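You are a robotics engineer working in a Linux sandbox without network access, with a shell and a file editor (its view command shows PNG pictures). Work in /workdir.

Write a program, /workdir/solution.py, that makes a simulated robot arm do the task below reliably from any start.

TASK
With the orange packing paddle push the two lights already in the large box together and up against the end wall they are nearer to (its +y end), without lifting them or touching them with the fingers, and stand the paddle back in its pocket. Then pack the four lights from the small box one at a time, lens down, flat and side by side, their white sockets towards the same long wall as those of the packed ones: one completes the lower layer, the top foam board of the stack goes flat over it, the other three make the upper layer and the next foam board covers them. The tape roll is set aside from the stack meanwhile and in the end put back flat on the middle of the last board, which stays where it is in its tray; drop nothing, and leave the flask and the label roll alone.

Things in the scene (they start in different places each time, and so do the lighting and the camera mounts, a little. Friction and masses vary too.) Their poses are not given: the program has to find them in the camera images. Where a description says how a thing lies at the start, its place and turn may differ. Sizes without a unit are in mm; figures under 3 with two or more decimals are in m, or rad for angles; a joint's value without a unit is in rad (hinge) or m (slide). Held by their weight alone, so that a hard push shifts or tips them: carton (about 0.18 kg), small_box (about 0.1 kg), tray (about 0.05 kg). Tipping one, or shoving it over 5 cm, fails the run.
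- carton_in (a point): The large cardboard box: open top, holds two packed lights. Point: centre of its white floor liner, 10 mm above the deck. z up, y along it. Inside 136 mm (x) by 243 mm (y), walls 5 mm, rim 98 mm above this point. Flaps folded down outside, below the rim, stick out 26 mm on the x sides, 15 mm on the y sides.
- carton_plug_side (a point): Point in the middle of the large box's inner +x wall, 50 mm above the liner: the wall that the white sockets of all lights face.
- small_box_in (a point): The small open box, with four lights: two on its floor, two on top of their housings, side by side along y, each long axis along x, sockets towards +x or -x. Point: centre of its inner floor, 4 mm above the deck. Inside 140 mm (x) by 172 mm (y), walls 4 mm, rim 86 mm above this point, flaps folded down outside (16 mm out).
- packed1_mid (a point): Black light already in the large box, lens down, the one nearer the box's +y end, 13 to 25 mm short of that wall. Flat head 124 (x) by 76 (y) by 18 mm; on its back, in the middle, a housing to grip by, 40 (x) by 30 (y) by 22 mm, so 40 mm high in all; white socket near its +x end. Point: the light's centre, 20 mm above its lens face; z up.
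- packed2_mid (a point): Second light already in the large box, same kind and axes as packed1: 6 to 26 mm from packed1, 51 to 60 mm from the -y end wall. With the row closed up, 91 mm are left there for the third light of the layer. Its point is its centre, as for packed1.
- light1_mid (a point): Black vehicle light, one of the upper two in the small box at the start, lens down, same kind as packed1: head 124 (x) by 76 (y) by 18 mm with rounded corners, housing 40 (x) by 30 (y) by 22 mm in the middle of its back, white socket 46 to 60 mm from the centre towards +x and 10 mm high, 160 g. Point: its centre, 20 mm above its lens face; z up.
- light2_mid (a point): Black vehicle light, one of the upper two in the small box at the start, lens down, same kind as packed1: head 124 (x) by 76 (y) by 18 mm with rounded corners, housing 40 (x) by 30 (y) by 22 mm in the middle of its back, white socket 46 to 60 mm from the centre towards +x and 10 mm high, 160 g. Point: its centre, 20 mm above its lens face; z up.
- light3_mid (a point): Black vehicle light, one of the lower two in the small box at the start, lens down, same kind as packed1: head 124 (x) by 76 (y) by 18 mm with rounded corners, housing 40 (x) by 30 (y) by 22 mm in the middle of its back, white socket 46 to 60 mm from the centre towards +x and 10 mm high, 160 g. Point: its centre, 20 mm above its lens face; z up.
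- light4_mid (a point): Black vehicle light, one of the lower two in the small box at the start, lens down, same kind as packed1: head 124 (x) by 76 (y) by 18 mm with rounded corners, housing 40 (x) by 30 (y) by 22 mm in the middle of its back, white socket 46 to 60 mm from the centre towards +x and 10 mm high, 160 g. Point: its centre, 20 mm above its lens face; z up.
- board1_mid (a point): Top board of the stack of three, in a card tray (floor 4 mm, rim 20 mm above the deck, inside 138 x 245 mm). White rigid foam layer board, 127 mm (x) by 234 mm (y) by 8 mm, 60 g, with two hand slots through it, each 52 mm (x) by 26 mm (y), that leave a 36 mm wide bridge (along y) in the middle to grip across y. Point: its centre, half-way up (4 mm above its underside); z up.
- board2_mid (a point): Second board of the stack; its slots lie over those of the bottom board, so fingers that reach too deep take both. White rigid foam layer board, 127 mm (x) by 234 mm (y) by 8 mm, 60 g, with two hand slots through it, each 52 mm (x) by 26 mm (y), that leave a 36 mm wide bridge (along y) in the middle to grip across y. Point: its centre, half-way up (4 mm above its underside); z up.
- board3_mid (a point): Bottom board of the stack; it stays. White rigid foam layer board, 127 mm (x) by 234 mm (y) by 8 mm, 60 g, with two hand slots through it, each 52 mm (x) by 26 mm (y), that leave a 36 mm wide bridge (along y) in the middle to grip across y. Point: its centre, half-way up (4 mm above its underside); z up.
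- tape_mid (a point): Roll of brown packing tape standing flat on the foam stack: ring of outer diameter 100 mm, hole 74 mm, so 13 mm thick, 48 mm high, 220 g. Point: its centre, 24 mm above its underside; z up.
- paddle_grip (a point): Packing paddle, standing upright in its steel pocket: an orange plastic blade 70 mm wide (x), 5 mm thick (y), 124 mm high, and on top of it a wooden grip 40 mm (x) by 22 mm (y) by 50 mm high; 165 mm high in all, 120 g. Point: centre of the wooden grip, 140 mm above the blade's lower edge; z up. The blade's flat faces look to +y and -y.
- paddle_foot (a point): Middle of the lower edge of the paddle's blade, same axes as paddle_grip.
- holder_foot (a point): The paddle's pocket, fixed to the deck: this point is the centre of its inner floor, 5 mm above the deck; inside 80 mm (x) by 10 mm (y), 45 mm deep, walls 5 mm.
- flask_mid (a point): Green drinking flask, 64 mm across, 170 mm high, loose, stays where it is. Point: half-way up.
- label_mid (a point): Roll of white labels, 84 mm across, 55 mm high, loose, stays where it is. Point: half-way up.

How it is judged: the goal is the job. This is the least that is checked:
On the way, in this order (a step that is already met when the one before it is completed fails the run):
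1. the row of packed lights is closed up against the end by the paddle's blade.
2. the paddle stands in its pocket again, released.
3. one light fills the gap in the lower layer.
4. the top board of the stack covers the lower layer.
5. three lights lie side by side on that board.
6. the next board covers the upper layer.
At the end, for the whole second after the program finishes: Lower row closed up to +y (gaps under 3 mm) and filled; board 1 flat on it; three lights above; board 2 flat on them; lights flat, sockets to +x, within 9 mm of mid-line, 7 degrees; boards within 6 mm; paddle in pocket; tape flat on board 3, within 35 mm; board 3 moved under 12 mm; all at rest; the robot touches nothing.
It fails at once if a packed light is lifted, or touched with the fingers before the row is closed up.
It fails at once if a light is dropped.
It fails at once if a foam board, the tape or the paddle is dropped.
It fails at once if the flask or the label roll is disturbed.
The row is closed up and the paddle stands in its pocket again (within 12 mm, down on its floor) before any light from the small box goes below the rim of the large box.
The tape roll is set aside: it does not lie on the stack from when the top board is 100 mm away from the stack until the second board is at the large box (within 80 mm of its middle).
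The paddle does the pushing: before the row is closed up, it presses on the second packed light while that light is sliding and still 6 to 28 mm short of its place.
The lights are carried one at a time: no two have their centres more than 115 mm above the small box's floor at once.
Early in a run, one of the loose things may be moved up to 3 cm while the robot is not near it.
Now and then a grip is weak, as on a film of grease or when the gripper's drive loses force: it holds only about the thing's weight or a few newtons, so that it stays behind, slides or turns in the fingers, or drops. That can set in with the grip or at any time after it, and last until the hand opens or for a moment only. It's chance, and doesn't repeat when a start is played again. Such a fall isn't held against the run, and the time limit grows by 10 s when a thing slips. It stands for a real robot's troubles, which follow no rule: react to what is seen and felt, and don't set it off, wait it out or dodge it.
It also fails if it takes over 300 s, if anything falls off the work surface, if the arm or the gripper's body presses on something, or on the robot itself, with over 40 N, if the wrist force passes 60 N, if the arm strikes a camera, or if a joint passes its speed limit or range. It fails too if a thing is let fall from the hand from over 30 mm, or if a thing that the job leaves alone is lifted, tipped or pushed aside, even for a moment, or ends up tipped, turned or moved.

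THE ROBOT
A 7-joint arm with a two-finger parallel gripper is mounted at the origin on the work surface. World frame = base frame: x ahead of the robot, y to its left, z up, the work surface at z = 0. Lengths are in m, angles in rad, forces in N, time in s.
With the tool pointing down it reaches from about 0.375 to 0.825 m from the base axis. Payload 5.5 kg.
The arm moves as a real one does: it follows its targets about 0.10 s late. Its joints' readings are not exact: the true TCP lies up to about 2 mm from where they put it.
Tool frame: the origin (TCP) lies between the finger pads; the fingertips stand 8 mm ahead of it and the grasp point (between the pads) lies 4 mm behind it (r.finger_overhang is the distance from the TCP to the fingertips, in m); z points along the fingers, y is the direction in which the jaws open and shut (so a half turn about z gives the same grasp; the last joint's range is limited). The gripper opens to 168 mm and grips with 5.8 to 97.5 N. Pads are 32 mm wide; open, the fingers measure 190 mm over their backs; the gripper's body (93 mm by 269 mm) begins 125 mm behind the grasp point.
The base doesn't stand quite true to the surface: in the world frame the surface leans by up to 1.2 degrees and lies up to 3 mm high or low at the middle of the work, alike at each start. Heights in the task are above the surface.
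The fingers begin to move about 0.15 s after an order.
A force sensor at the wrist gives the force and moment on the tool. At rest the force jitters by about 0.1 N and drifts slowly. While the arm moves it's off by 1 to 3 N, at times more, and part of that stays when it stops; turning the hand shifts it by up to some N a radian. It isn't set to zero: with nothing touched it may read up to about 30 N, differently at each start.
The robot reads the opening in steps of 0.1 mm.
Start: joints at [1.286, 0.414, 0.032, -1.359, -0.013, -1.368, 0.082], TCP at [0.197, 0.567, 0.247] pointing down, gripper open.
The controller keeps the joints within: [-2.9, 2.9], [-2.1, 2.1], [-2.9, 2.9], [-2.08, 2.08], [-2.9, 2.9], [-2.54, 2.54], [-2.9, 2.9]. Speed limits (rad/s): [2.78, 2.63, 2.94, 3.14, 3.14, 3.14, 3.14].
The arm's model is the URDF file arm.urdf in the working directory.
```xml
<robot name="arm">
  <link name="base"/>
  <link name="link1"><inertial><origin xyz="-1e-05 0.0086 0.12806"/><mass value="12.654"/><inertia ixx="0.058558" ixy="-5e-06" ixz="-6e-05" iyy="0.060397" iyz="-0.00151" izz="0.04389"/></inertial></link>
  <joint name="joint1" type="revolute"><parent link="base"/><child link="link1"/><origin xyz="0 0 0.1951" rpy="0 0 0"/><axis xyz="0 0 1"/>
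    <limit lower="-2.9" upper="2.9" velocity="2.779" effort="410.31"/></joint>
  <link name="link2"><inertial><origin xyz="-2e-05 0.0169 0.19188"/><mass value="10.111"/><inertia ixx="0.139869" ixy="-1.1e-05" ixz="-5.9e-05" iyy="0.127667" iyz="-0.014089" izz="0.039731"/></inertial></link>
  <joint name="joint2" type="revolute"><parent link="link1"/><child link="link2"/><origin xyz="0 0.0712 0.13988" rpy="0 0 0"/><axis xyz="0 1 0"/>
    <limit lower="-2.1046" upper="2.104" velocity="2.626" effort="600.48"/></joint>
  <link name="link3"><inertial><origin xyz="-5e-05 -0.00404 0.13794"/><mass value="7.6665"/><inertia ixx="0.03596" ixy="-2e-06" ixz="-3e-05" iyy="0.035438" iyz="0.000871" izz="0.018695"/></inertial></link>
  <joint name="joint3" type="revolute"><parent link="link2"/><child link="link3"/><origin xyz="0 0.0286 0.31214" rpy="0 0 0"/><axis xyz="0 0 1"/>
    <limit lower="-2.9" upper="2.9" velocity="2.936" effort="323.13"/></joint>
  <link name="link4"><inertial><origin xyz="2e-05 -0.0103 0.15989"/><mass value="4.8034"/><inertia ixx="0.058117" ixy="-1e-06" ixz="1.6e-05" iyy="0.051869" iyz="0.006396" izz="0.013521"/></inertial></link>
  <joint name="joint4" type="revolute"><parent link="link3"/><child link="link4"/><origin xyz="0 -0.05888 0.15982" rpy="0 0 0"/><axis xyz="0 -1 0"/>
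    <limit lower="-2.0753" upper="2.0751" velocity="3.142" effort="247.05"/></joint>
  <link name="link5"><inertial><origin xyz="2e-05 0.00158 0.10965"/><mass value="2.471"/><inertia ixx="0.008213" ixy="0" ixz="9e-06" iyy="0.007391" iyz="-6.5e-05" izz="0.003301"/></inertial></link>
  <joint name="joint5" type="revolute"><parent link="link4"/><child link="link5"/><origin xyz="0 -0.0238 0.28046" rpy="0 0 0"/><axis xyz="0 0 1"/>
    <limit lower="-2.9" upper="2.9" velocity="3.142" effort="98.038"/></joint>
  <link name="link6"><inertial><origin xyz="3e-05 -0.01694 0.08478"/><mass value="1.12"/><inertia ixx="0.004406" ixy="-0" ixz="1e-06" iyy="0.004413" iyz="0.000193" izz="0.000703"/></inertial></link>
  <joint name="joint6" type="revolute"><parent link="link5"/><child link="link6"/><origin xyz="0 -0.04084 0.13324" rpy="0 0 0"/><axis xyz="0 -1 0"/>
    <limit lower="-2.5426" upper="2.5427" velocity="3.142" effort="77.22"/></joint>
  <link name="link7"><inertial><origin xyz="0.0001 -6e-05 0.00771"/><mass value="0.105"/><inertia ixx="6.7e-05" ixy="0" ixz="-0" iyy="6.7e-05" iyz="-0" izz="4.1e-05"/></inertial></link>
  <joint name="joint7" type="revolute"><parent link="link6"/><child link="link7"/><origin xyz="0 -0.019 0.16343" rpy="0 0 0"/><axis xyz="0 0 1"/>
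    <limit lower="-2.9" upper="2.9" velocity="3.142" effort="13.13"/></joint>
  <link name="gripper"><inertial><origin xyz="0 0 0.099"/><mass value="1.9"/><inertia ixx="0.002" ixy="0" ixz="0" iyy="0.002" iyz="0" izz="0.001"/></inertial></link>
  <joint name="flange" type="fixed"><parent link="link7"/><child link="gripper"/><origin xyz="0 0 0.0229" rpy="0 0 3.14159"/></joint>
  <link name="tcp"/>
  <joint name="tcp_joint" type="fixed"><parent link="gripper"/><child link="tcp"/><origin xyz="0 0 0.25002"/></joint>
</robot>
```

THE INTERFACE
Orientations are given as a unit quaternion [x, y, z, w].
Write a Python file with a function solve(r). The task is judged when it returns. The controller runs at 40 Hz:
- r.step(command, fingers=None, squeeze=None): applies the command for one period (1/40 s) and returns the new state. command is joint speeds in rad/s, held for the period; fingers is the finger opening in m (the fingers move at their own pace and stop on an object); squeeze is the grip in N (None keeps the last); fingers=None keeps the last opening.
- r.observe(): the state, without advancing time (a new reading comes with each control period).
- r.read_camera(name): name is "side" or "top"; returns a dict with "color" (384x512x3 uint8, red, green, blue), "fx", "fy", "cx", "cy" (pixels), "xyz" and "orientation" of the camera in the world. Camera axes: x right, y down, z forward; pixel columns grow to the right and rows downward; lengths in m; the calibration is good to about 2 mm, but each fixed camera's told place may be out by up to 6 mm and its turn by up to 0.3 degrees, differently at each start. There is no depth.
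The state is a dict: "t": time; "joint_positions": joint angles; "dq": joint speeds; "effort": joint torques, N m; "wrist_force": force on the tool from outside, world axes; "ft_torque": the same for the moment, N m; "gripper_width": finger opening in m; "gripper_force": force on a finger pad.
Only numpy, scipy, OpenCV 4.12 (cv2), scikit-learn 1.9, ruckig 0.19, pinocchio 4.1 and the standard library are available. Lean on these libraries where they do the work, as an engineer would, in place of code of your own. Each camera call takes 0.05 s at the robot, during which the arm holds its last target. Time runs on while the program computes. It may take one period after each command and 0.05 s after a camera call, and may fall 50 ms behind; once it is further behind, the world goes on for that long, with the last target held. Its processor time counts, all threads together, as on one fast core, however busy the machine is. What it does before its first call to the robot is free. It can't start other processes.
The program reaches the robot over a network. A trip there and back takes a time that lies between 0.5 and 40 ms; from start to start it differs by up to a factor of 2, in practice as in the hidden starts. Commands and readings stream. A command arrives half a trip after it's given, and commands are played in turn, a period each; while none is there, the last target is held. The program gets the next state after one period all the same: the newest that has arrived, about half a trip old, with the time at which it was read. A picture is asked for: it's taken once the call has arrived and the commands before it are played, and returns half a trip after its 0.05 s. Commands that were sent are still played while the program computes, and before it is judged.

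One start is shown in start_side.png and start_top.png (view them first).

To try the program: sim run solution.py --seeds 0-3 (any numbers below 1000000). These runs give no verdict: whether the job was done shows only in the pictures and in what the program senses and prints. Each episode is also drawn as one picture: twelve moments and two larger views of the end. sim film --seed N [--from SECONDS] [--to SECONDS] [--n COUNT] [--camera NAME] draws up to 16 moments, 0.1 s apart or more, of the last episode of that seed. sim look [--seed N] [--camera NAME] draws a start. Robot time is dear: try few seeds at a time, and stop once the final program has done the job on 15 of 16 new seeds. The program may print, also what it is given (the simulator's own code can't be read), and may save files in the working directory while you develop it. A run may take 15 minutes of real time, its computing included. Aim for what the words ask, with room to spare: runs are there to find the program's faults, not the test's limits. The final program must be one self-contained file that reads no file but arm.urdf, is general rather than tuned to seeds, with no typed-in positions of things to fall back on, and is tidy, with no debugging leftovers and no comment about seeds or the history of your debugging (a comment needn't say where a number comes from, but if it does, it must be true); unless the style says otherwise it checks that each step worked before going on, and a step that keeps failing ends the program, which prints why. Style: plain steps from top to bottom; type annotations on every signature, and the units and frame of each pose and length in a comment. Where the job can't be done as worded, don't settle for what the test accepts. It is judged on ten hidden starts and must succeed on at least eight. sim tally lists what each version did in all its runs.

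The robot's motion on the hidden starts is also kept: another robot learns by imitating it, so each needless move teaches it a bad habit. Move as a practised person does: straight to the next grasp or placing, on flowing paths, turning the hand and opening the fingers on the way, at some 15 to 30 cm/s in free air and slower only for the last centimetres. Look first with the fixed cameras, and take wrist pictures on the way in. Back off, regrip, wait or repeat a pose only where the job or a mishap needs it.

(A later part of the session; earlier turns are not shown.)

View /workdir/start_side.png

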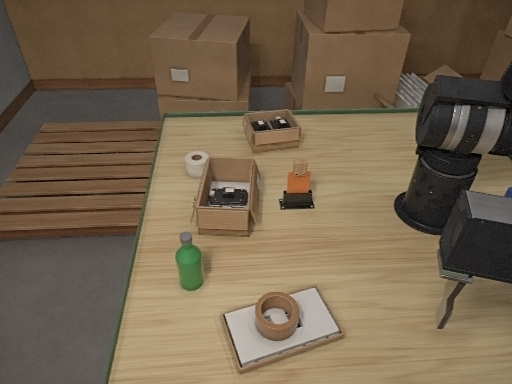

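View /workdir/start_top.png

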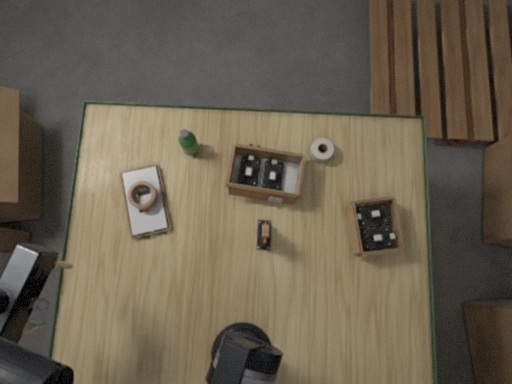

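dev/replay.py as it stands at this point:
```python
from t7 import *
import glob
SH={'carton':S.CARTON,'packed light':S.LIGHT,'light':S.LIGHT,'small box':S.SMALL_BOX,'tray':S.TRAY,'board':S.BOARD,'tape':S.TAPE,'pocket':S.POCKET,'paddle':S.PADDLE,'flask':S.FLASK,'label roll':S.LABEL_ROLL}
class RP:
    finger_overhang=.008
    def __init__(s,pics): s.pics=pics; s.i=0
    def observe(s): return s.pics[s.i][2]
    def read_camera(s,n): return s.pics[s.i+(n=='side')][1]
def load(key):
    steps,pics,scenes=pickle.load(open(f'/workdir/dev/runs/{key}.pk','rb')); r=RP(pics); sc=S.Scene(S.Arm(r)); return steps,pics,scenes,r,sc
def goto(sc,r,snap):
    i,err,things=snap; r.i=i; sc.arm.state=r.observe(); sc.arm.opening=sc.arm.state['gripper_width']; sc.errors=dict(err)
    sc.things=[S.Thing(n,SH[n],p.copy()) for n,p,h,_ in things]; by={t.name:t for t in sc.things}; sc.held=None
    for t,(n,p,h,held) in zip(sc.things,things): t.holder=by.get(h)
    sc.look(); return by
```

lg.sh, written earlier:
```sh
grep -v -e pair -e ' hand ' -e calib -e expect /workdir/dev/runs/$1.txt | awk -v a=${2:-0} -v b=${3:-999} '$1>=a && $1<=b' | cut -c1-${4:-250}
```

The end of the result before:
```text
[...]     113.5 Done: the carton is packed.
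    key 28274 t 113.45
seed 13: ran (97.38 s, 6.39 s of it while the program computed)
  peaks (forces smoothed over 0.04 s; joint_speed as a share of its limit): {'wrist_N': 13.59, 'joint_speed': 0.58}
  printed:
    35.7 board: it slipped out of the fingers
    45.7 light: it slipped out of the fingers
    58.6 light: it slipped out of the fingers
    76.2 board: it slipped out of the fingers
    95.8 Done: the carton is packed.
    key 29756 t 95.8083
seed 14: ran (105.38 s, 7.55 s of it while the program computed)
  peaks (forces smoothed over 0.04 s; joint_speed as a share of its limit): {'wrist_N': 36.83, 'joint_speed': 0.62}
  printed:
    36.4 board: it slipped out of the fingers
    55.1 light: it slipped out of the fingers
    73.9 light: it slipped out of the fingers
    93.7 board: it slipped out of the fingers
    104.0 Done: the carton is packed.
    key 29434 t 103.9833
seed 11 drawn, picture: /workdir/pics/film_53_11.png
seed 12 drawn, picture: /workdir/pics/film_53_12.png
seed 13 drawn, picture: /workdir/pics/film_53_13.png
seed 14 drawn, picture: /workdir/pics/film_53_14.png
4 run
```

```bash
cd /workdir; for k in 27027 28274 29756 29434; do echo == $k; sh dev/lg.sh $k 0 200 230 | grep -e PRINT -e INJECT -e found -e height -e land -e JUMP -e correct -e rise -e 'locate carton' | sed "s/{.*}//"; done
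```

View /workdir/pics/film_53_12.png

```text
== 27027
  0.00 locate carton  nan [558.9  59.7   0.   -6.2] [('packed light', nan, [-2.7, 63.9, 10.0, -0.7]), ('packed light', nan, [-1.4, -29.7, 10.0, 1.2])]
  4.97 correct [-3.2  0.6 -0.  -0. ]
  5.58 locate carton  0.8 [564.1  59.5   0.   -6.4] [('packed light', 0.92, [-2.2, 63.4, 10.0, -0.5]), ('packed light', 0.86, [-1.0, -30.0, 10.0, 1.0])]
 10.67 locate carton  0.39 [564.8  61.7   0.   -6.5] [('packed light', nan, [-2.0, 83.5, 10.0, 0.0]), ('packed light', 0.75, [0.8, 5.8, 10.0, 0.8])]
 14.68 land paddle 0.0 [ 0.6 -0.3  0.   0. ] [-0.2  1.  14.9] False
 14.82 locate carton  0.83 [565.1  61.    0.   -6.4] [('packed light', 0.91, [-3.8, 83.7, 10.0, 0.1]), ('packed light', 0.87, [0.1, 8.4, 10.0, 0.0])]
 18.96 locate carton  0.84 [565.2  62.1   0.   -6.5] [('packed light', 0.91, [-4.3, 82.8, 10.0, 0.2]), ('packed light', 0.91, [-0.3, 7.6, 10.0, -0.3])]
 23.39 land light 0.4 [0.3 0.5 0.  0. ] [-1.2  2.7  9.2] False
 27.16 locate carton  0.85 [565.2  61.9   0.   -6.4] [('packed light', 0.9, [-4.3, 82.9, 10.0, 0.1]), ('packed light', 0.9, [-0.2, 7.1, 10.0, 0.2]), ('light', 0.92,
 29.93 land tape 0.4 [-0.3 -0.3  0.   0. ] [-0.8  1.5  6.9] False
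 32.65 locate carton  0.85 [565.3  62.    0.   -6.4] [('packed light', 0.9, [-4.4, 82.8, 10.0, 0.2]), ('packed light', 0.91, [-0.1, 7.0, 10.0, 0.4]), ('light', 0.93
 35.52 INJECT [ 0.559  0.044  0.16  -0.18 ]
 36.37 PRINT board: it slipped out of the fingers
 39.17 height 0.050100000000000006 2247 0.05 2256
 39.17 found [562.9  66.3  50.1  -6.1] 0.830239474773407 True
 39.17 locate carton  0.87 [562.7  62.4   0.   -6.6] [('board', 0.83, [0.2, 4.0, 50.1, 0.4])]
 43.67 locate carton  0.86 [560.7  62.7   0.   -6.6] [('board', 0.82, [2.3, 3.8, 50.1, 0.6])]
 47.57 land light 0.4 [ 0.5 -0.2  0.  -0. ] [-0.3 -0.   4.2] False
 47.72 JUMP light [  -3.1  -11.1    0.  -120. ] 0.44 0.6
 51.23 locate carton  0.86 [562.9  61.6   0.   -7. ] [('light', 0.84, [-2.8, 81.9, 58.0, 0.6]), ('board', 0.84, [-0.1, 4.8, 50.1, 0.9])]
 55.24 land light 0.4 [0.2 0.5 0.  0.1] [-0.7 -0.2  6. ] False
 59.04 locate carton  0.86 [563.8  62.1   0.   -7. ] [('light', 0.88, [-3.6, 81.2, 58.0, 0.5]), ('light', 0.88, [-1.1, 4.4, 58.0, -0.4])]
 63.57 land light 0.3 [ 0.5 -0.6  0.  -0.1] [-1.   0.   8.3] False
 66.99 locate carton  0.82 [564.3  61.8   0.   -6.6] [('light', 0.87, [-3.7, 81.3, 58.0, 0.2]), ('light', 0.87, [-1.7, 3.8, 58.0, -0.3]), ('light', 0.86, [-1.4, -7
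 69.96 INJECT [ 0.556  0.04   0.162 -0.2  ]
 70.81 PRINT board: it slipped out of the fingers
 73.61 height 0.0981 3789 0.1 3749
 73.61 found [563.6  60.7  98.1  -6.1] 0.9768731594085693 True
 73.61 locate carton  0.95 [566.1  61.6   0.   -7. ] [('board', 0.98, [-2.4, -1.0, 98.1, 1.0])]
 77.25 locate carton  0.9 [566.1  62.9   0.   -7. ] [('board', 0.88, [-2.1, -2.2, 98.1, 1.1])]
 79.94 land tape 2.1 [-0.5 -0.5  0.  -0. ] [ 0.7 -0.2  3.8] False
 81.47 PRINT Done: the carton is packed.
== 28274
  0.00 locate carton  nan [624.3 -50.4   0.   -4.8] [('packed light', nan, [1.6, 68.3, 10.0, -1.7]), ('packed light', nan, [1.5, -27.1, 10.0, -0.2])]
  5.21 correct [-1.8  0.3 -0.   0. ]
  5.77 locate carton  0.54 [623.  -53.    0.   -4.5] [('packed light', nan, [3.2, 69.2, 10.0, -3.1]), ('packed light', 0.45, [2.4, -27.4, 10.0, 0.1])]
 10.85 locate carton  0.32 [623.3 -50.    0.   -4.2] [('packed light', nan, [3.2, 83.4, 10.0, 0.0]), ('packed light', 0.36, [2.1, 6.7, 10.0, -0.7])]
 14.83 land paddle -0.2 [ 0.8 -0.1  0.   0. ] [-0.4  0.5 16.3] False
 14.98 locate carton  0.6 [622.9 -49.6   0.   -4.2] [('packed light', nan, [2.7, 82.9, 10.0, 0.3]), ('packed light', 0.43, [2.9, 9.4, 10.0, -2.6])]
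 18.81 locate carton  0.86 [623.4 -48.8   0.   -4.5] [('packed light', 0.89, [1.5, 82.4, 10.0, -0.4]), ('packed light', 0.89, [2.5, 6.3, 10.0, -0.4])]
 21.03 INJECT [ 0.617 -0.128  0.169 -0.101]
 21.88 PRINT light: it slipped out of the fingers
 24.86 height 0.01 383 0.01 383
 24.86 found [ 616.6 -126.6   10.   348.2] 0.8762251138687134 True
 24.86 locate carton  0.83 [623.8 -49.8   0.   -4.2] [('packed light', 0.9, [1.6, 83.4, 10.0, -0.7]), ('packed light', 0.94, [2.2, 7.1, 10.0, -0.7]), ('light', 0.8,
 30.32 locate carton  0.58 [623.5 -50.1   0.   -4.1] [('packed light', nan, [1.6, 83.4, 10.0, -0.7]), ('packed light', 0.41, [2.7, 6.4, 10.0, -1.1]), ('light', nan, [
 34.51 land light 0.4 [0.5 0.1 0.  0. ] [-2.8  2.6 23.4] False
 34.66 JUMP tape [  12.5    2.2    0.  -120. ] 0.47 0.78
 38.71 locate carton  0.83 [622.9 -49.7   0.   -5.1] [('packed light', 0.89, [1.1, 83.1, 10.0, -1.0]), ('packed light', 0.92, [1.9, 6.5, 10.0, 0.3]), ('light', 0.89,
 41.62 land tape 0.3 [-0.  -0.4  0.  -0. ] [-3.1  0.6 14.1] False
 44.27 locate carton  0.83 [623.  -49.9   0.   -5.1] [('packed light', 0.89, [1.0, 83.1, 10.0, -1.0]), ('packed light', 0.9, [2.0, 6.7, 10.0, 0.1]), ('light', 0.89, 
 47.60 INJECT [ 0.623 -0.05   0.136 -0.088]
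 48.45 PRINT board: it slipped out of the fingers
 51.38 height 0.050100000000000006 1963 0.05 1965
 51.38 found [623.4 -49.3  50.1 174.6] 0.841312825679779 True
 51.38 locate carton  0.91 [621.2 -51.1   0.   -5. ] [('board', 0.83, [2.0, 2.0, 50.1, 179.5])]
 54.80 locate carton  0.92 [621.3 -51.3   0.   -5. ] [('board', 0.85, [1.7, 1.9, 50.1, 179.5])]
 58.83 land light 0.5 [ 0.3 -0.1  0.  -0.1] [-0.2 -0.3  5.4] False
 62.88 locate carton  0.91 [621.5 -51.5   0.   -5.2] [('light', 0.88, [1.2, 83.1, 58.0, 0.1]), ('board', 0.86, [1.5, 2.3, 50.1, 179.6])]
 67.04 land light 0.4 [0.3 1.  0.  0. ] [-0.9  0.5  7.5] False
 70.82 locate carton  0.88 [621.3 -51.3   0.   -5.2] [('light', 0.9, [1.5, 82.3, 58.0, -0.1]), ('light', 0.9, [1.8, 5.7, 58.0, -0.0])]
 73.67 INJECT [ 0.614 -0.128  0.136 -0.091]
 79.70 land light 13.7 [ 0.6 -0.3  0.  -0. ] [-1.9  1.7 13.9] True
 83.05 height 0.0 470 0.0 470
 83.05 found [689.3 149.7   0.   -5.5] 0.9430948495864868 True
 89.09 locate carton  0.85 [621.9 -51.4   0.   -5.2] [('light', 0.86, [0.2, 80.8, 58.0, 0.1]), ('light', 0.88, [0.8, 5.4, 58.0, -0.0])]
 94.07 land light 0.4 [ 0.5 -0.2  0.   0. ] [-1.2  1.4 15.8] False
 97.78 locate carton  0.84 [622.1 -50.2   0.   -5. ] [('light', 0.9, [0.7, 79.6, 58.0, -0.4]), ('light', 0.88, [0.7, -74.7, 58.0, -0.3]), ('light', 0.91, [0.8, 3.5
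100.96 INJECT [ 0.622 -0.05   0.166 -0.088]
101.81 PRINT board: it slipped out of the fingers
104.71 height 0.0981 3346 0.1 3321
104.71 found [623.5 -50.6  98.1  -5.6] 0.9694935083389282 True
104.71 locate carton  0.96 [622.8 -50.6   0.   -4.9] [('board', 0.97, [0.6, 0.0, 98.1, -0.7])]
109.14 locate carton  0.96 [623.  -50.7   0.   -4.9] [('board', 0.97, [0.4, 0.1, 98.1, -0.7])]
111.92 land tape 0.2 [ 0.1 -0.6  0.  -0. ] [-0.9 -0.7 12.1] False
113.45 PRINT Done: the carton is packed.
== 29756
  0.00 locate carton  nan [617.1 139.    0.   -2.9] [('packed light', nan, [1.6, 72.0, 10.0, -0.0]), ('packed light', nan, [1.5, -27.9, 10.0, 1.6])]
  4.28 correct [ 0.1 -2.2 -0.   0. ]
  4.84 locate carton  0.88 [611.2 138.6   0.   -3. ] [('packed light', 0.95, [1.4, 69.9, 10.0, 0.2]), ('packed light', 0.93, [1.7, -29.7, 10.0, 1.4])]
  9.86 locate carton  0.35 [611.  140.9   0.   -3.3] [('packed light', nan, [1.5, 83.4, 10.0, 0.0]), ('packed light', 0.74, [1.4, 6.9, 10.0, 0.1])]
 13.71 land paddle 0.1 [0.7 0.  0.  0. ] [-1.6  0.4 15.6] False
 13.86 locate carton  0.87 [610.9 140.9   0.   -3. ] [('packed light', 0.92, [1.2, 83.7, 10.0, 1.2]), ('packed light', 0.94, [1.1, 7.9, 10.0, 0.3])]
 17.65 locate carton  0.87 [611.3 141.3   0.   -3.1] [('packed light', 0.89, [1.0, 83.3, 10.0, 1.4]), ('packed light', 0.95, [0.8, 7.7, 10.0, 0.4])]
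 22.07 land light 0.4 [0.2 0.5 0.  0.1] [-1.4 -0.5  8.3] False
 22.23 JUMP tape [   4.   12.    0. -180.] 0.63 0.75
 26.14 locate carton  0.88 [611.7 141.5   0.   -3.2] [('packed light', 0.9, [0.4, 83.1, 10.0, 1.0]), ('packed light', 0.95, [0.3, 6.7, 10.0, 1.0]), ('light', 0.95, 
 29.21 land tape 0.4 [-0.2 -0.2  0.  -0. ] [-3.1  0.8 12.3] False
 31.92 locate carton  0.89 [611.5 141.5   0.   -3.2] [('packed light', 0.9, [0.5, 83.0, 10.0, 1.2]), ('packed light', 0.95, [0.5, 6.7, 10.0, 0.8]), ('light', 0.95,
 34.82 INJECT [ 0.612  0.141  0.102 -0.056]
 35.67 PRINT board: it slipped out of the fingers
 38.74 height 0.050100000000000006 2726 0.05 2726
 38.74 found [613.7 142.2  50.1  -3.6] 0.8509410619735718 True
 38.74 locate carton  0.92 [610.1 140.7   0.   -3.1] [('board', 0.85, [3.6, 1.9, 50.1, -0.6])]
 42.02 locate carton  0.93 [610.1 140.4   0.   -3.1] [('board', 0.87, [3.6, 2.0, 50.1, -0.6])]
 44.86 INJECT [0.608 0.19  0.175 0.016]
 45.73 PRINT light: it slipped out of the fingers
 48.76 height 0.058100000000000006 952 0.06 938
 48.76 found [618.7 222.8  58.1  -3.8] 0.9105942249298096 True
 48.76 locate carton  0.94 [611.8 141.1   0.   -3.7] [('light', 0.91, [1.2, 82.2, 58.1, -0.2]), ('board', 0.94, [2.6, 4.3, 50.1, 0.8])]
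 51.42 JUMP light [-3.8 -7.2  0.   0. ] 0.89 0.92
 54.77 locate carton  0.95 [611.8 141.1   0.   -3.9] [('light', 0.92, [0.9, 82.3, 58.1, -0.4]), ('board', 0.95, [2.7, 4.2, 50.1, 1.1])]
 57.77 INJECT [ 0.609  0.131  0.173 -0.041]
 58.64 PRINT light: it slipped out of the fingers
 61.62 height 0.058100000000000006 1018 0.055 1005
 61.62 found [606.9 141.7  58.1  -3.5] 0.9425901174545288 True
 61.62 locate carton  0.9 [610.5 140.7   0.   -4.1] [('light', 0.88, [5.5, 82.3, 58.1, -0.2]), ('light', 0.94, [-3.6, 1.1, 58.1, 0.2])]
 62.31 rise 0.009500000000000008
 65.13 locate carton  0.93 [610.2 140.7   0.   -4.3] [('light', 0.9, [5.6, 82.2, 58.1, -0.1]), ('light', 0.95, [-3.3, 1.2, 58.1, 0.1])]
 69.43 land light 0.3 [0.2 0.7 0.  0.1] [-1.1 -0.2  5.9] False
 72.98 locate carton  0.82 [611.7 141.6   0.   -3.8] [('light', 0.9, [4.8, 81.3, 58.1, -0.5]), ('light', 0.87, [0.8, -72.9, 58.0, -0.4]), ('light', 0.94, [-4.8, 3.0
 75.34 INJECT [ 0.592  0.173  0.154 -0.201]
 76.19 PRINT board: it slipped out of the fingers
 79.09 height 0.09820000000000001 3294 0.11 3399
 79.09 found [613.1 150.8  98.2 173. ] 0.9229598641395569 True
 79.09 locate carton  0.93 [611.4 144.1   0.   -4.2] [('board', 0.88, [0.6, 6.1, 98.2, 177.1])]
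 84.06 locate carton  0.9 [611.6 141.8   0.   -3.9] [('board', 0.83, [-0.9, -2.3, 98.2, 177.2])]
 88.16 land board -6.5 [ -0.5  -0.    0.  180. ] [-0.1  0.2  0.8] False
 91.31 locate carton  0.96 [611.8 141.1   0.   -3.7] [('board', 0.96, [-2.1, 1.1, 98.0, -180.0])]
 94.30 land tape 0.3 [ 0.5 -0.3  0.   0. ] [-1.3 -0.2  8.5] False
 95.81 PRINT Done: the carton is packed.
== 29434
  0.00 locate carton  nan [611.4  85.4   0.    4.9] [('packed light', nan, [0.8, 66.3, 10.0, 0.5]), ('packed light', nan, [-1.9, -28.3, 10.0, -1.2])]
  4.62 correct [-2.2 -0.5  0.  -0. ]
  5.18 locate carton  0.7 [611.9  79.    0.    5.2] [('packed light', nan, [2.8, 65.4, 10.0, 0.7]), ('packed light', 0.68, [-1.2, -28.6, 10.0, -1.7])]
 10.18 locate carton  0.37 [612.3  79.3   0.    5.1] [('packed light', nan, [2.8, 83.5, 10.0, 0.0]), ('packed light', 0.77, [-1.0, 6.3, 10.0, 0.2])]
 13.94 land paddle 0.6 [0.4 0.  0.  0. ] [0.7 0.3 2.4] False
 14.09 locate carton  0.71 [612.3  79.    0.    5.2] [('packed light', nan, [2.8, 83.3, 10.0, 1.0]), ('packed light', 0.7, [-0.9, 7.8, 10.0, 0.3])]
 17.91 locate carton  0.8 [613.9  79.    0.    5.2] [('packed light', 0.78, [0.6, 84.0, 10.0, 0.5]), ('packed light', 0.86, [-2.5, 8.0, 10.0, 0.2])]
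 22.21 land light 0.4 [0.4 0.5 0.  0.1] [-2.8  1.3 13.6] False
 22.36 JUMP flask [  7.6  -3.7   0.  180. ] 0.72 0.68
 26.33 locate carton  0.79 [613.4  79.4   0.    5.1] [('packed light', 0.77, [0.6, 83.4, 10.0, 0.5]), ('packed light', 0.85, [-2.0, 7.1, 10.0, 0.4]), ('light', 0.79
 28.94 land tape 2.1 [-0.5 -0.5  0.  -0. ] [ 0.7 -0.1  4. ] False
 31.62 locate carton  0.79 [613.3  79.5   0.    5.1] [('packed light', 0.77, [0.7, 83.3, 10.0, 0.5]), ('packed light', 0.85, [-1.9, 6.9, 10.0, 0.4]), ('light', 0.83
 35.53 INJECT [0.613 0.079 0.13  0.089]
 36.38 PRINT board: it slipped out of the fingers
 39.31 height 0.050100000000000006 2275 0.05 2277
 39.31 found [609.9  77.9  50.1   5.1] 0.8653103065490723 True
 39.31 locate carton  0.91 [612.5  79.7   0.    4.8] [('board', 0.87, [-2.7, -1.5, 50.1, 0.2])]
 44.23 locate carton  0.91 [612.8  79.6   0.    4.8] [('board', 0.87, [-2.9, -1.5, 50.1, 0.2])]
 48.09 land light 0.4 [ 0.6 -0.4  0.  -0. ] [-0.9  0.2  5.8] False
 51.73 locate carton  0.9 [613.4  79.4   0.    4.8] [('light', 0.9, [0.0, 81.6, 58.0, -0.5]), ('board', 0.86, [-3.7, -1.2, 50.1, 0.2])]
 54.30 INJECT [0.613 0.078 0.158 0.086]
 55.15 PRINT light: it slipped out of the fingers
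 58.10 height 0.058100000000000006 936 0.055 927
 58.10 found [616.   73.3  58.1   3.2] 0.9188225269317627 True
 58.10 locate carton  0.87 [613.2  79.5   0.    4.9] [('light', 0.9, [0.9, 81.0, 58.0, 0.1]), ('light', 0.92, [2.2, -6.2, 58.1, -2.0])]
 63.17 locate carton  0.68 [612.7  79.4   0.    5.2] [('light', nan, [1.5, 80.4, 58.0, 0.1]), ('light', 0.62, [2.3, -9.3, 58.1, -0.8])]
 66.79 land light 0.5 [0.5 0.8 0.  0.1] [-2.1  2.3 20.7] False
 70.36 locate carton  0.88 [613.1  79.8   0.    4.9] [('light', 0.91, [0.7, 80.4, 58.0, 0.3]), ('light', 0.92, [-0.2, 4.8, 58.0, -0.2])]
 73.02 INJECT [ 0.602  0.043  0.176 -0.1  ]
 73.89 PRINT light: it slipped out of the fingers
 76.87 height 0.058100000000000006 1068 0.06 1068
 76.87 found [616.1  -2.9  58.1   4.9] 0.9279474020004272 True
 76.87 locate carton  0.83 [613.   79.4   0.    5. ] [('light', 0.9, [1.0, 80.7, 58.0, 1.1]), ('light', 0.92, [-0.0, 4.6, 58.0, 0.7]), ('light', 0.93, [-3.9, -82.6, 
 82.08 locate carton  0.73 [612.4  79.3   0.    5. ] [('light', 0.85, [1.5, 80.5, 58.0, 1.4]), ('light', 0.85, [0.5, 3.3, 58.0, 1.5]), ('light', 0.68, [-3.1, -82.9,
 85.72 land light 0.5 [0.6 0.3 0.  0. ] [-0.   1.1 11.1] False
 89.59 locate carton  0.77 [612.2  79.2   0.    5. ] [('light', 0.91, [1.0, 79.7, 58.0, 1.1]), ('light', 0.93, [-0.0, 2.9, 58.0, 1.0]), ('light', 0.88, [0.1, -73.6
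 92.85 INJECT [0.612 0.079 0.188 0.087]
 93.70 PRINT board: it slipped out of the fingers
 96.58 height 0.0981 3790 0.1 3768
 96.58 found [615.2  79.1  98.1   4.8] 0.9625677466392517 True
 96.58 locate carton  0.95 [612.7  78.1   0.    5. ] [('board', 0.96, [2.4, 0.9, 98.1, -0.2])]
 99.58 locate carton  0.95 [613.   77.2   0.    4.9] [('board', 0.96, [2.3, 1.8, 98.1, -0.2])]
102.45 land tape 0.2 [-0.1 -0.5  0.   0.1] [-0.3  1.9 12. ] False
103.98 PRINT Done: the carton is packed.
```

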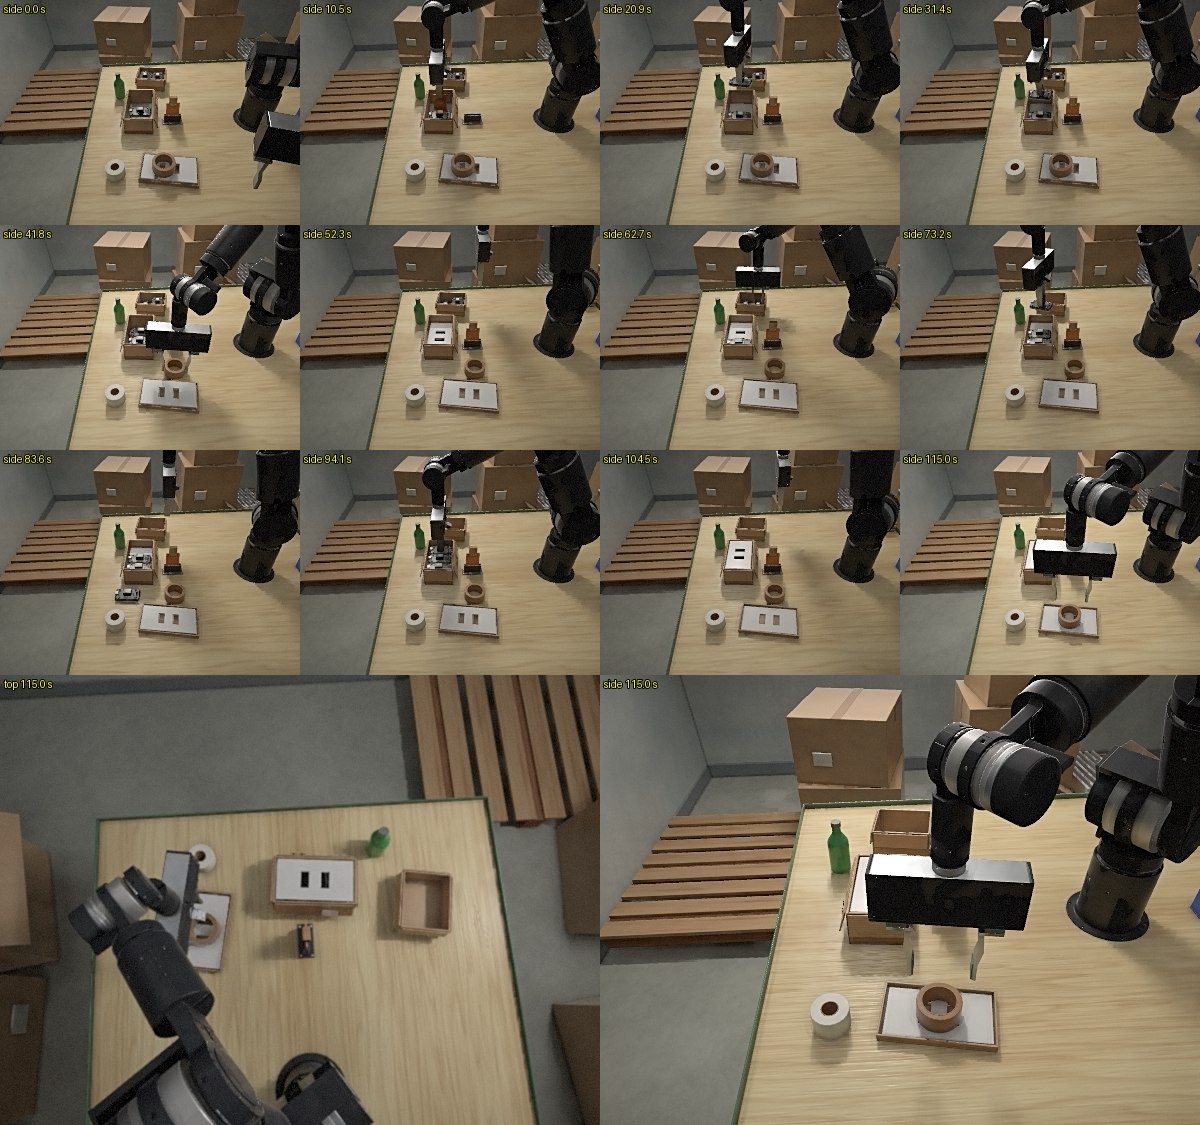

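```bash
cd /workdir/dev; export OMP_NUM_THREADS=1; grep -e 'pair carton' -e calib -e 'locate carton' runs/27027.txt | awk '$1>26 && $1<68' | cut -c1-150; cat > c18.py <<'E'
from replay import *
S.LOG=lambda *a:None
steps,pics,scenes,r,sc=load(27027); rows=[]
for t0 in (27.16,43.67):
    k=min(range(len(scenes)),key=lambda k:abs(pics[scenes[k][0]][2]['t']-t0))
    by=goto(sc,r,(scenes[k][0],scenes[k][1],scenes[k][2])); 
    sc.things=[t for t,s in zip(sc.things,scenes[k][2]) if not s[3]]; c=by['carton']; row=[]
    for n,v in sc.views.items():
        c.pose=np.array([.5652,.062,0,-.112]); w=S.window_round(v,[c],6); K=8 if n=='top' else 5
        o=overlay(sc,n,K)[w[1]*K:w[3]*K,w[0]*K:w[2]*K]; im=cv2.resize((np.clip(S.cut(v.image,w)/1.6,0,1)**.8*255).astype('u1')[...,::-1],None,fx=K,fy=K,interpolation=cv2.INTER_CUBIC)
        S.refine(v,sc.standing(),[c]+sc.showing(c),12); print(t0,n,(c.pose*(1e3,1e3,1,57.3)).round(1))
        row+=[cv2.resize(x,(480,480*x.shape[0]//x.shape[1])) for x in (im,o)]
    rows.append(np.hstack([np.pad(x,((0,560-x.shape[0]),(0,0),(0,0))) for x in row]))
cv2.imwrite('dev/a.png',np.vstack(rows))
E
python3 c18.py
```

View /workdir/dev/a.png

```text
 27.16 calib [ 3.14  1.42 -2.55 -0.04 -0.13 -0.25 -2.3   1.13 -3.17 -0.08 -0.01 -0.29] [-0.2  0.2]
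 27.16   pair carton ['top', 'side'] [-0.3  0.1  0.1] [0.6 0.6 0.2] [0.7 1.  0.4]
 27.16 locate carton {'top': [0.92, 0.91, 0.98, 0.87], 'side': [0.97, 0.0, 0.86, 0.88]} 0.85 [565.2  61.9   0.   -6.4] [('packed light', 0.9, [-4.3, 8
 32.65 calib [ 3.    1.36 -2.58 -0.04 -0.14 -0.24 -2.58  1.21 -3.29 -0.08 -0.01 -0.27] [-0.1 -0. ]
 32.65   pair carton ['top', 'side'] [-0.3  0.2  0.2] [0.6 0.6 0.2] [0.7 1.  0.4]
 32.65 locate carton {'top': [0.93, 0.93, 0.98, 0.89], 'side': [0.97, 0.0, 0.86, 0.88]} 0.85 [565.3  62.    0.   -6.4] [('packed light', 0.9, [-4.4, 8
 39.17   pair carton ['top', 'side'] [ 1.5 -1.2  0.4] [0.6 0.6 0.3] [0.7 1.1 0.4]
 39.17 locate carton {'top': [1.02, 0.89], 'side': [0.97, 0.71]} 0.87 [562.7  62.4   0.   -6.6] [('board', 0.83, [0.2, 4.0, 50.1, 0.4])]
 43.67 calib [ 3.94  1.09 -2.81 -0.03 -0.1  -0.23 -3.29  1.42 -3.91 -0.1  -0.01 -0.23] [ 0.2 -0.2]
 43.67   pair carton ['top', 'side'] [ 2.5 -1.   0.8] [0.6 0.6 0.3] [0.7 1.1 0.4]
 43.67 locate carton {'top': [1.02, 0.91], 'side': [0.97, 0.71]} 0.86 [560.7  62.7   0.   -6.6] [('board', 0.82, [2.3, 3.8, 50.1, 0.6])]
 51.23 calib [ 4.42  0.84 -2.81 -0.01 -0.08 -0.25 -3.73  1.66 -4.39 -0.12 -0.01 -0.21] [ 0.1 -0.1]
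 51.23   pair carton ['top', 'side'] [ 0.  -0.5  1.6] [0.6 0.6 0.3] [0.7 1.1 0.4]
 51.23 locate carton {'top': [1.02, 1.05, 0.61], 'side': [0.75, 0.33, 0.47]} 0.86 [562.9  61.6   0.   -7. ] [('light', 0.84, [-2.8, 81.9, 58.0, 0.6]),
 59.04 calib [ 4.7   0.61 -2.91 -0.   -0.07 -0.25 -3.93  1.91 -4.58 -0.13 -0.01 -0.2 ] [ 0.1 -0.1]
 59.04   pair carton ['top', 'side'] [0.6 0.4 0.6] [0.6 0.6 0.2] [0.7 1.  0.4]
 59.04 locate carton {'top': [1.02, 1.03, 1.04], 'side': [0.97, 0.5, 0.86]} 0.86 [563.8  62.1   0.   -7. ] [('light', 0.88, [-3.6, 81.2, 58.0, 0.5]), 
 66.99 calib [ 4.59  0.63 -2.9  -0.   -0.07 -0.24 -4.1   1.96 -4.63 -0.14 -0.01 -0.19] [-0.1  0. ]
 66.99   pair carton ['top', 'side'] [-0.   0.9  0.3] [0.6 0.6 0.2] [0.7 1.  0.4]
 66.99 locate carton {'top': [0.92, 1.01, 1.04, 0.94], 'side': [0.97, 0.51, 0.87, 0.84]} 0.82 [564.3  61.8   0.   -6.6] [('light', 0.87, [-3.7, 81.3, 
27.16 top [565.3  61.9   0.   -6.4]
27.16 side [565.1  62.1   0.   -6.3]
Traceback (most recent call last):
  File "/workdir/dev/c18.py", line 13, in <module>
    rows.append(np.hstack([np.pad(x,((0,560-x.shape[0]),(0,0),(0,0))) for x in row]))
                           ~~~~~~^^^^^^^^^^^^^^^^^^^^^^^^^^^^^^^^^^^^
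ValueError: index can't contain negative values
```

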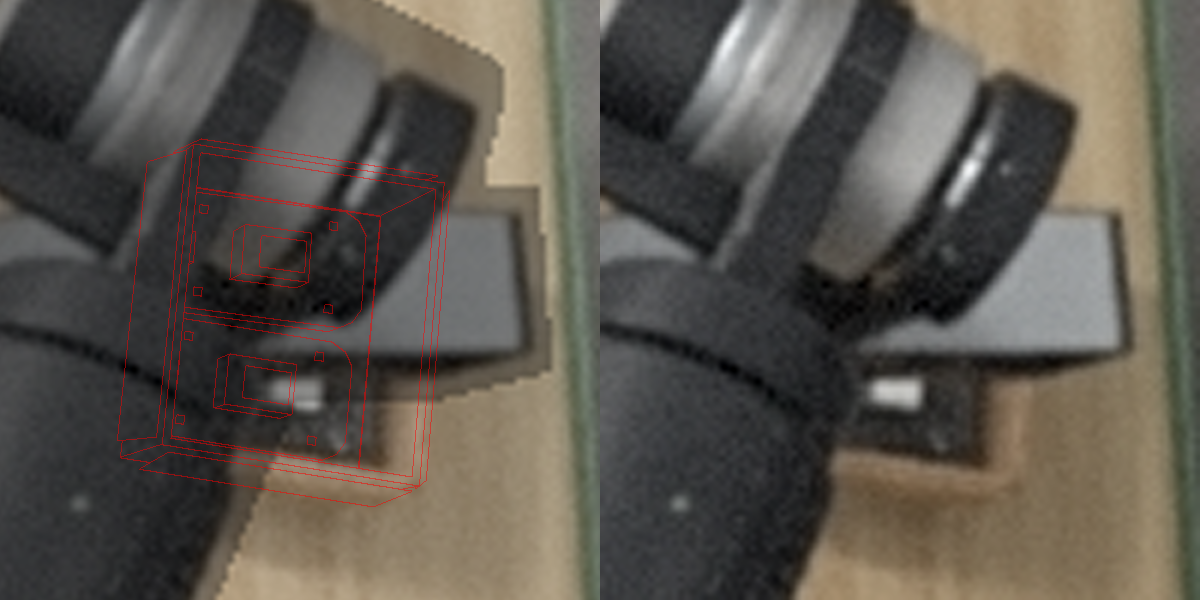

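```bash
cd /workdir/dev; export OMP_NUM_THREADS=1; sed -i 's/560-x/640-x/' c18.py; python3 c18.py
```

View /workdir/dev/a.png

```text
27.16 top [565.3  61.9   0.   -6.4]
27.16 side [565.1  62.1   0.   -6.3]
43.67 top [559.6  63.    0.   -6.9]
43.67 side [566.8  62.6   0.   -6.2]
```

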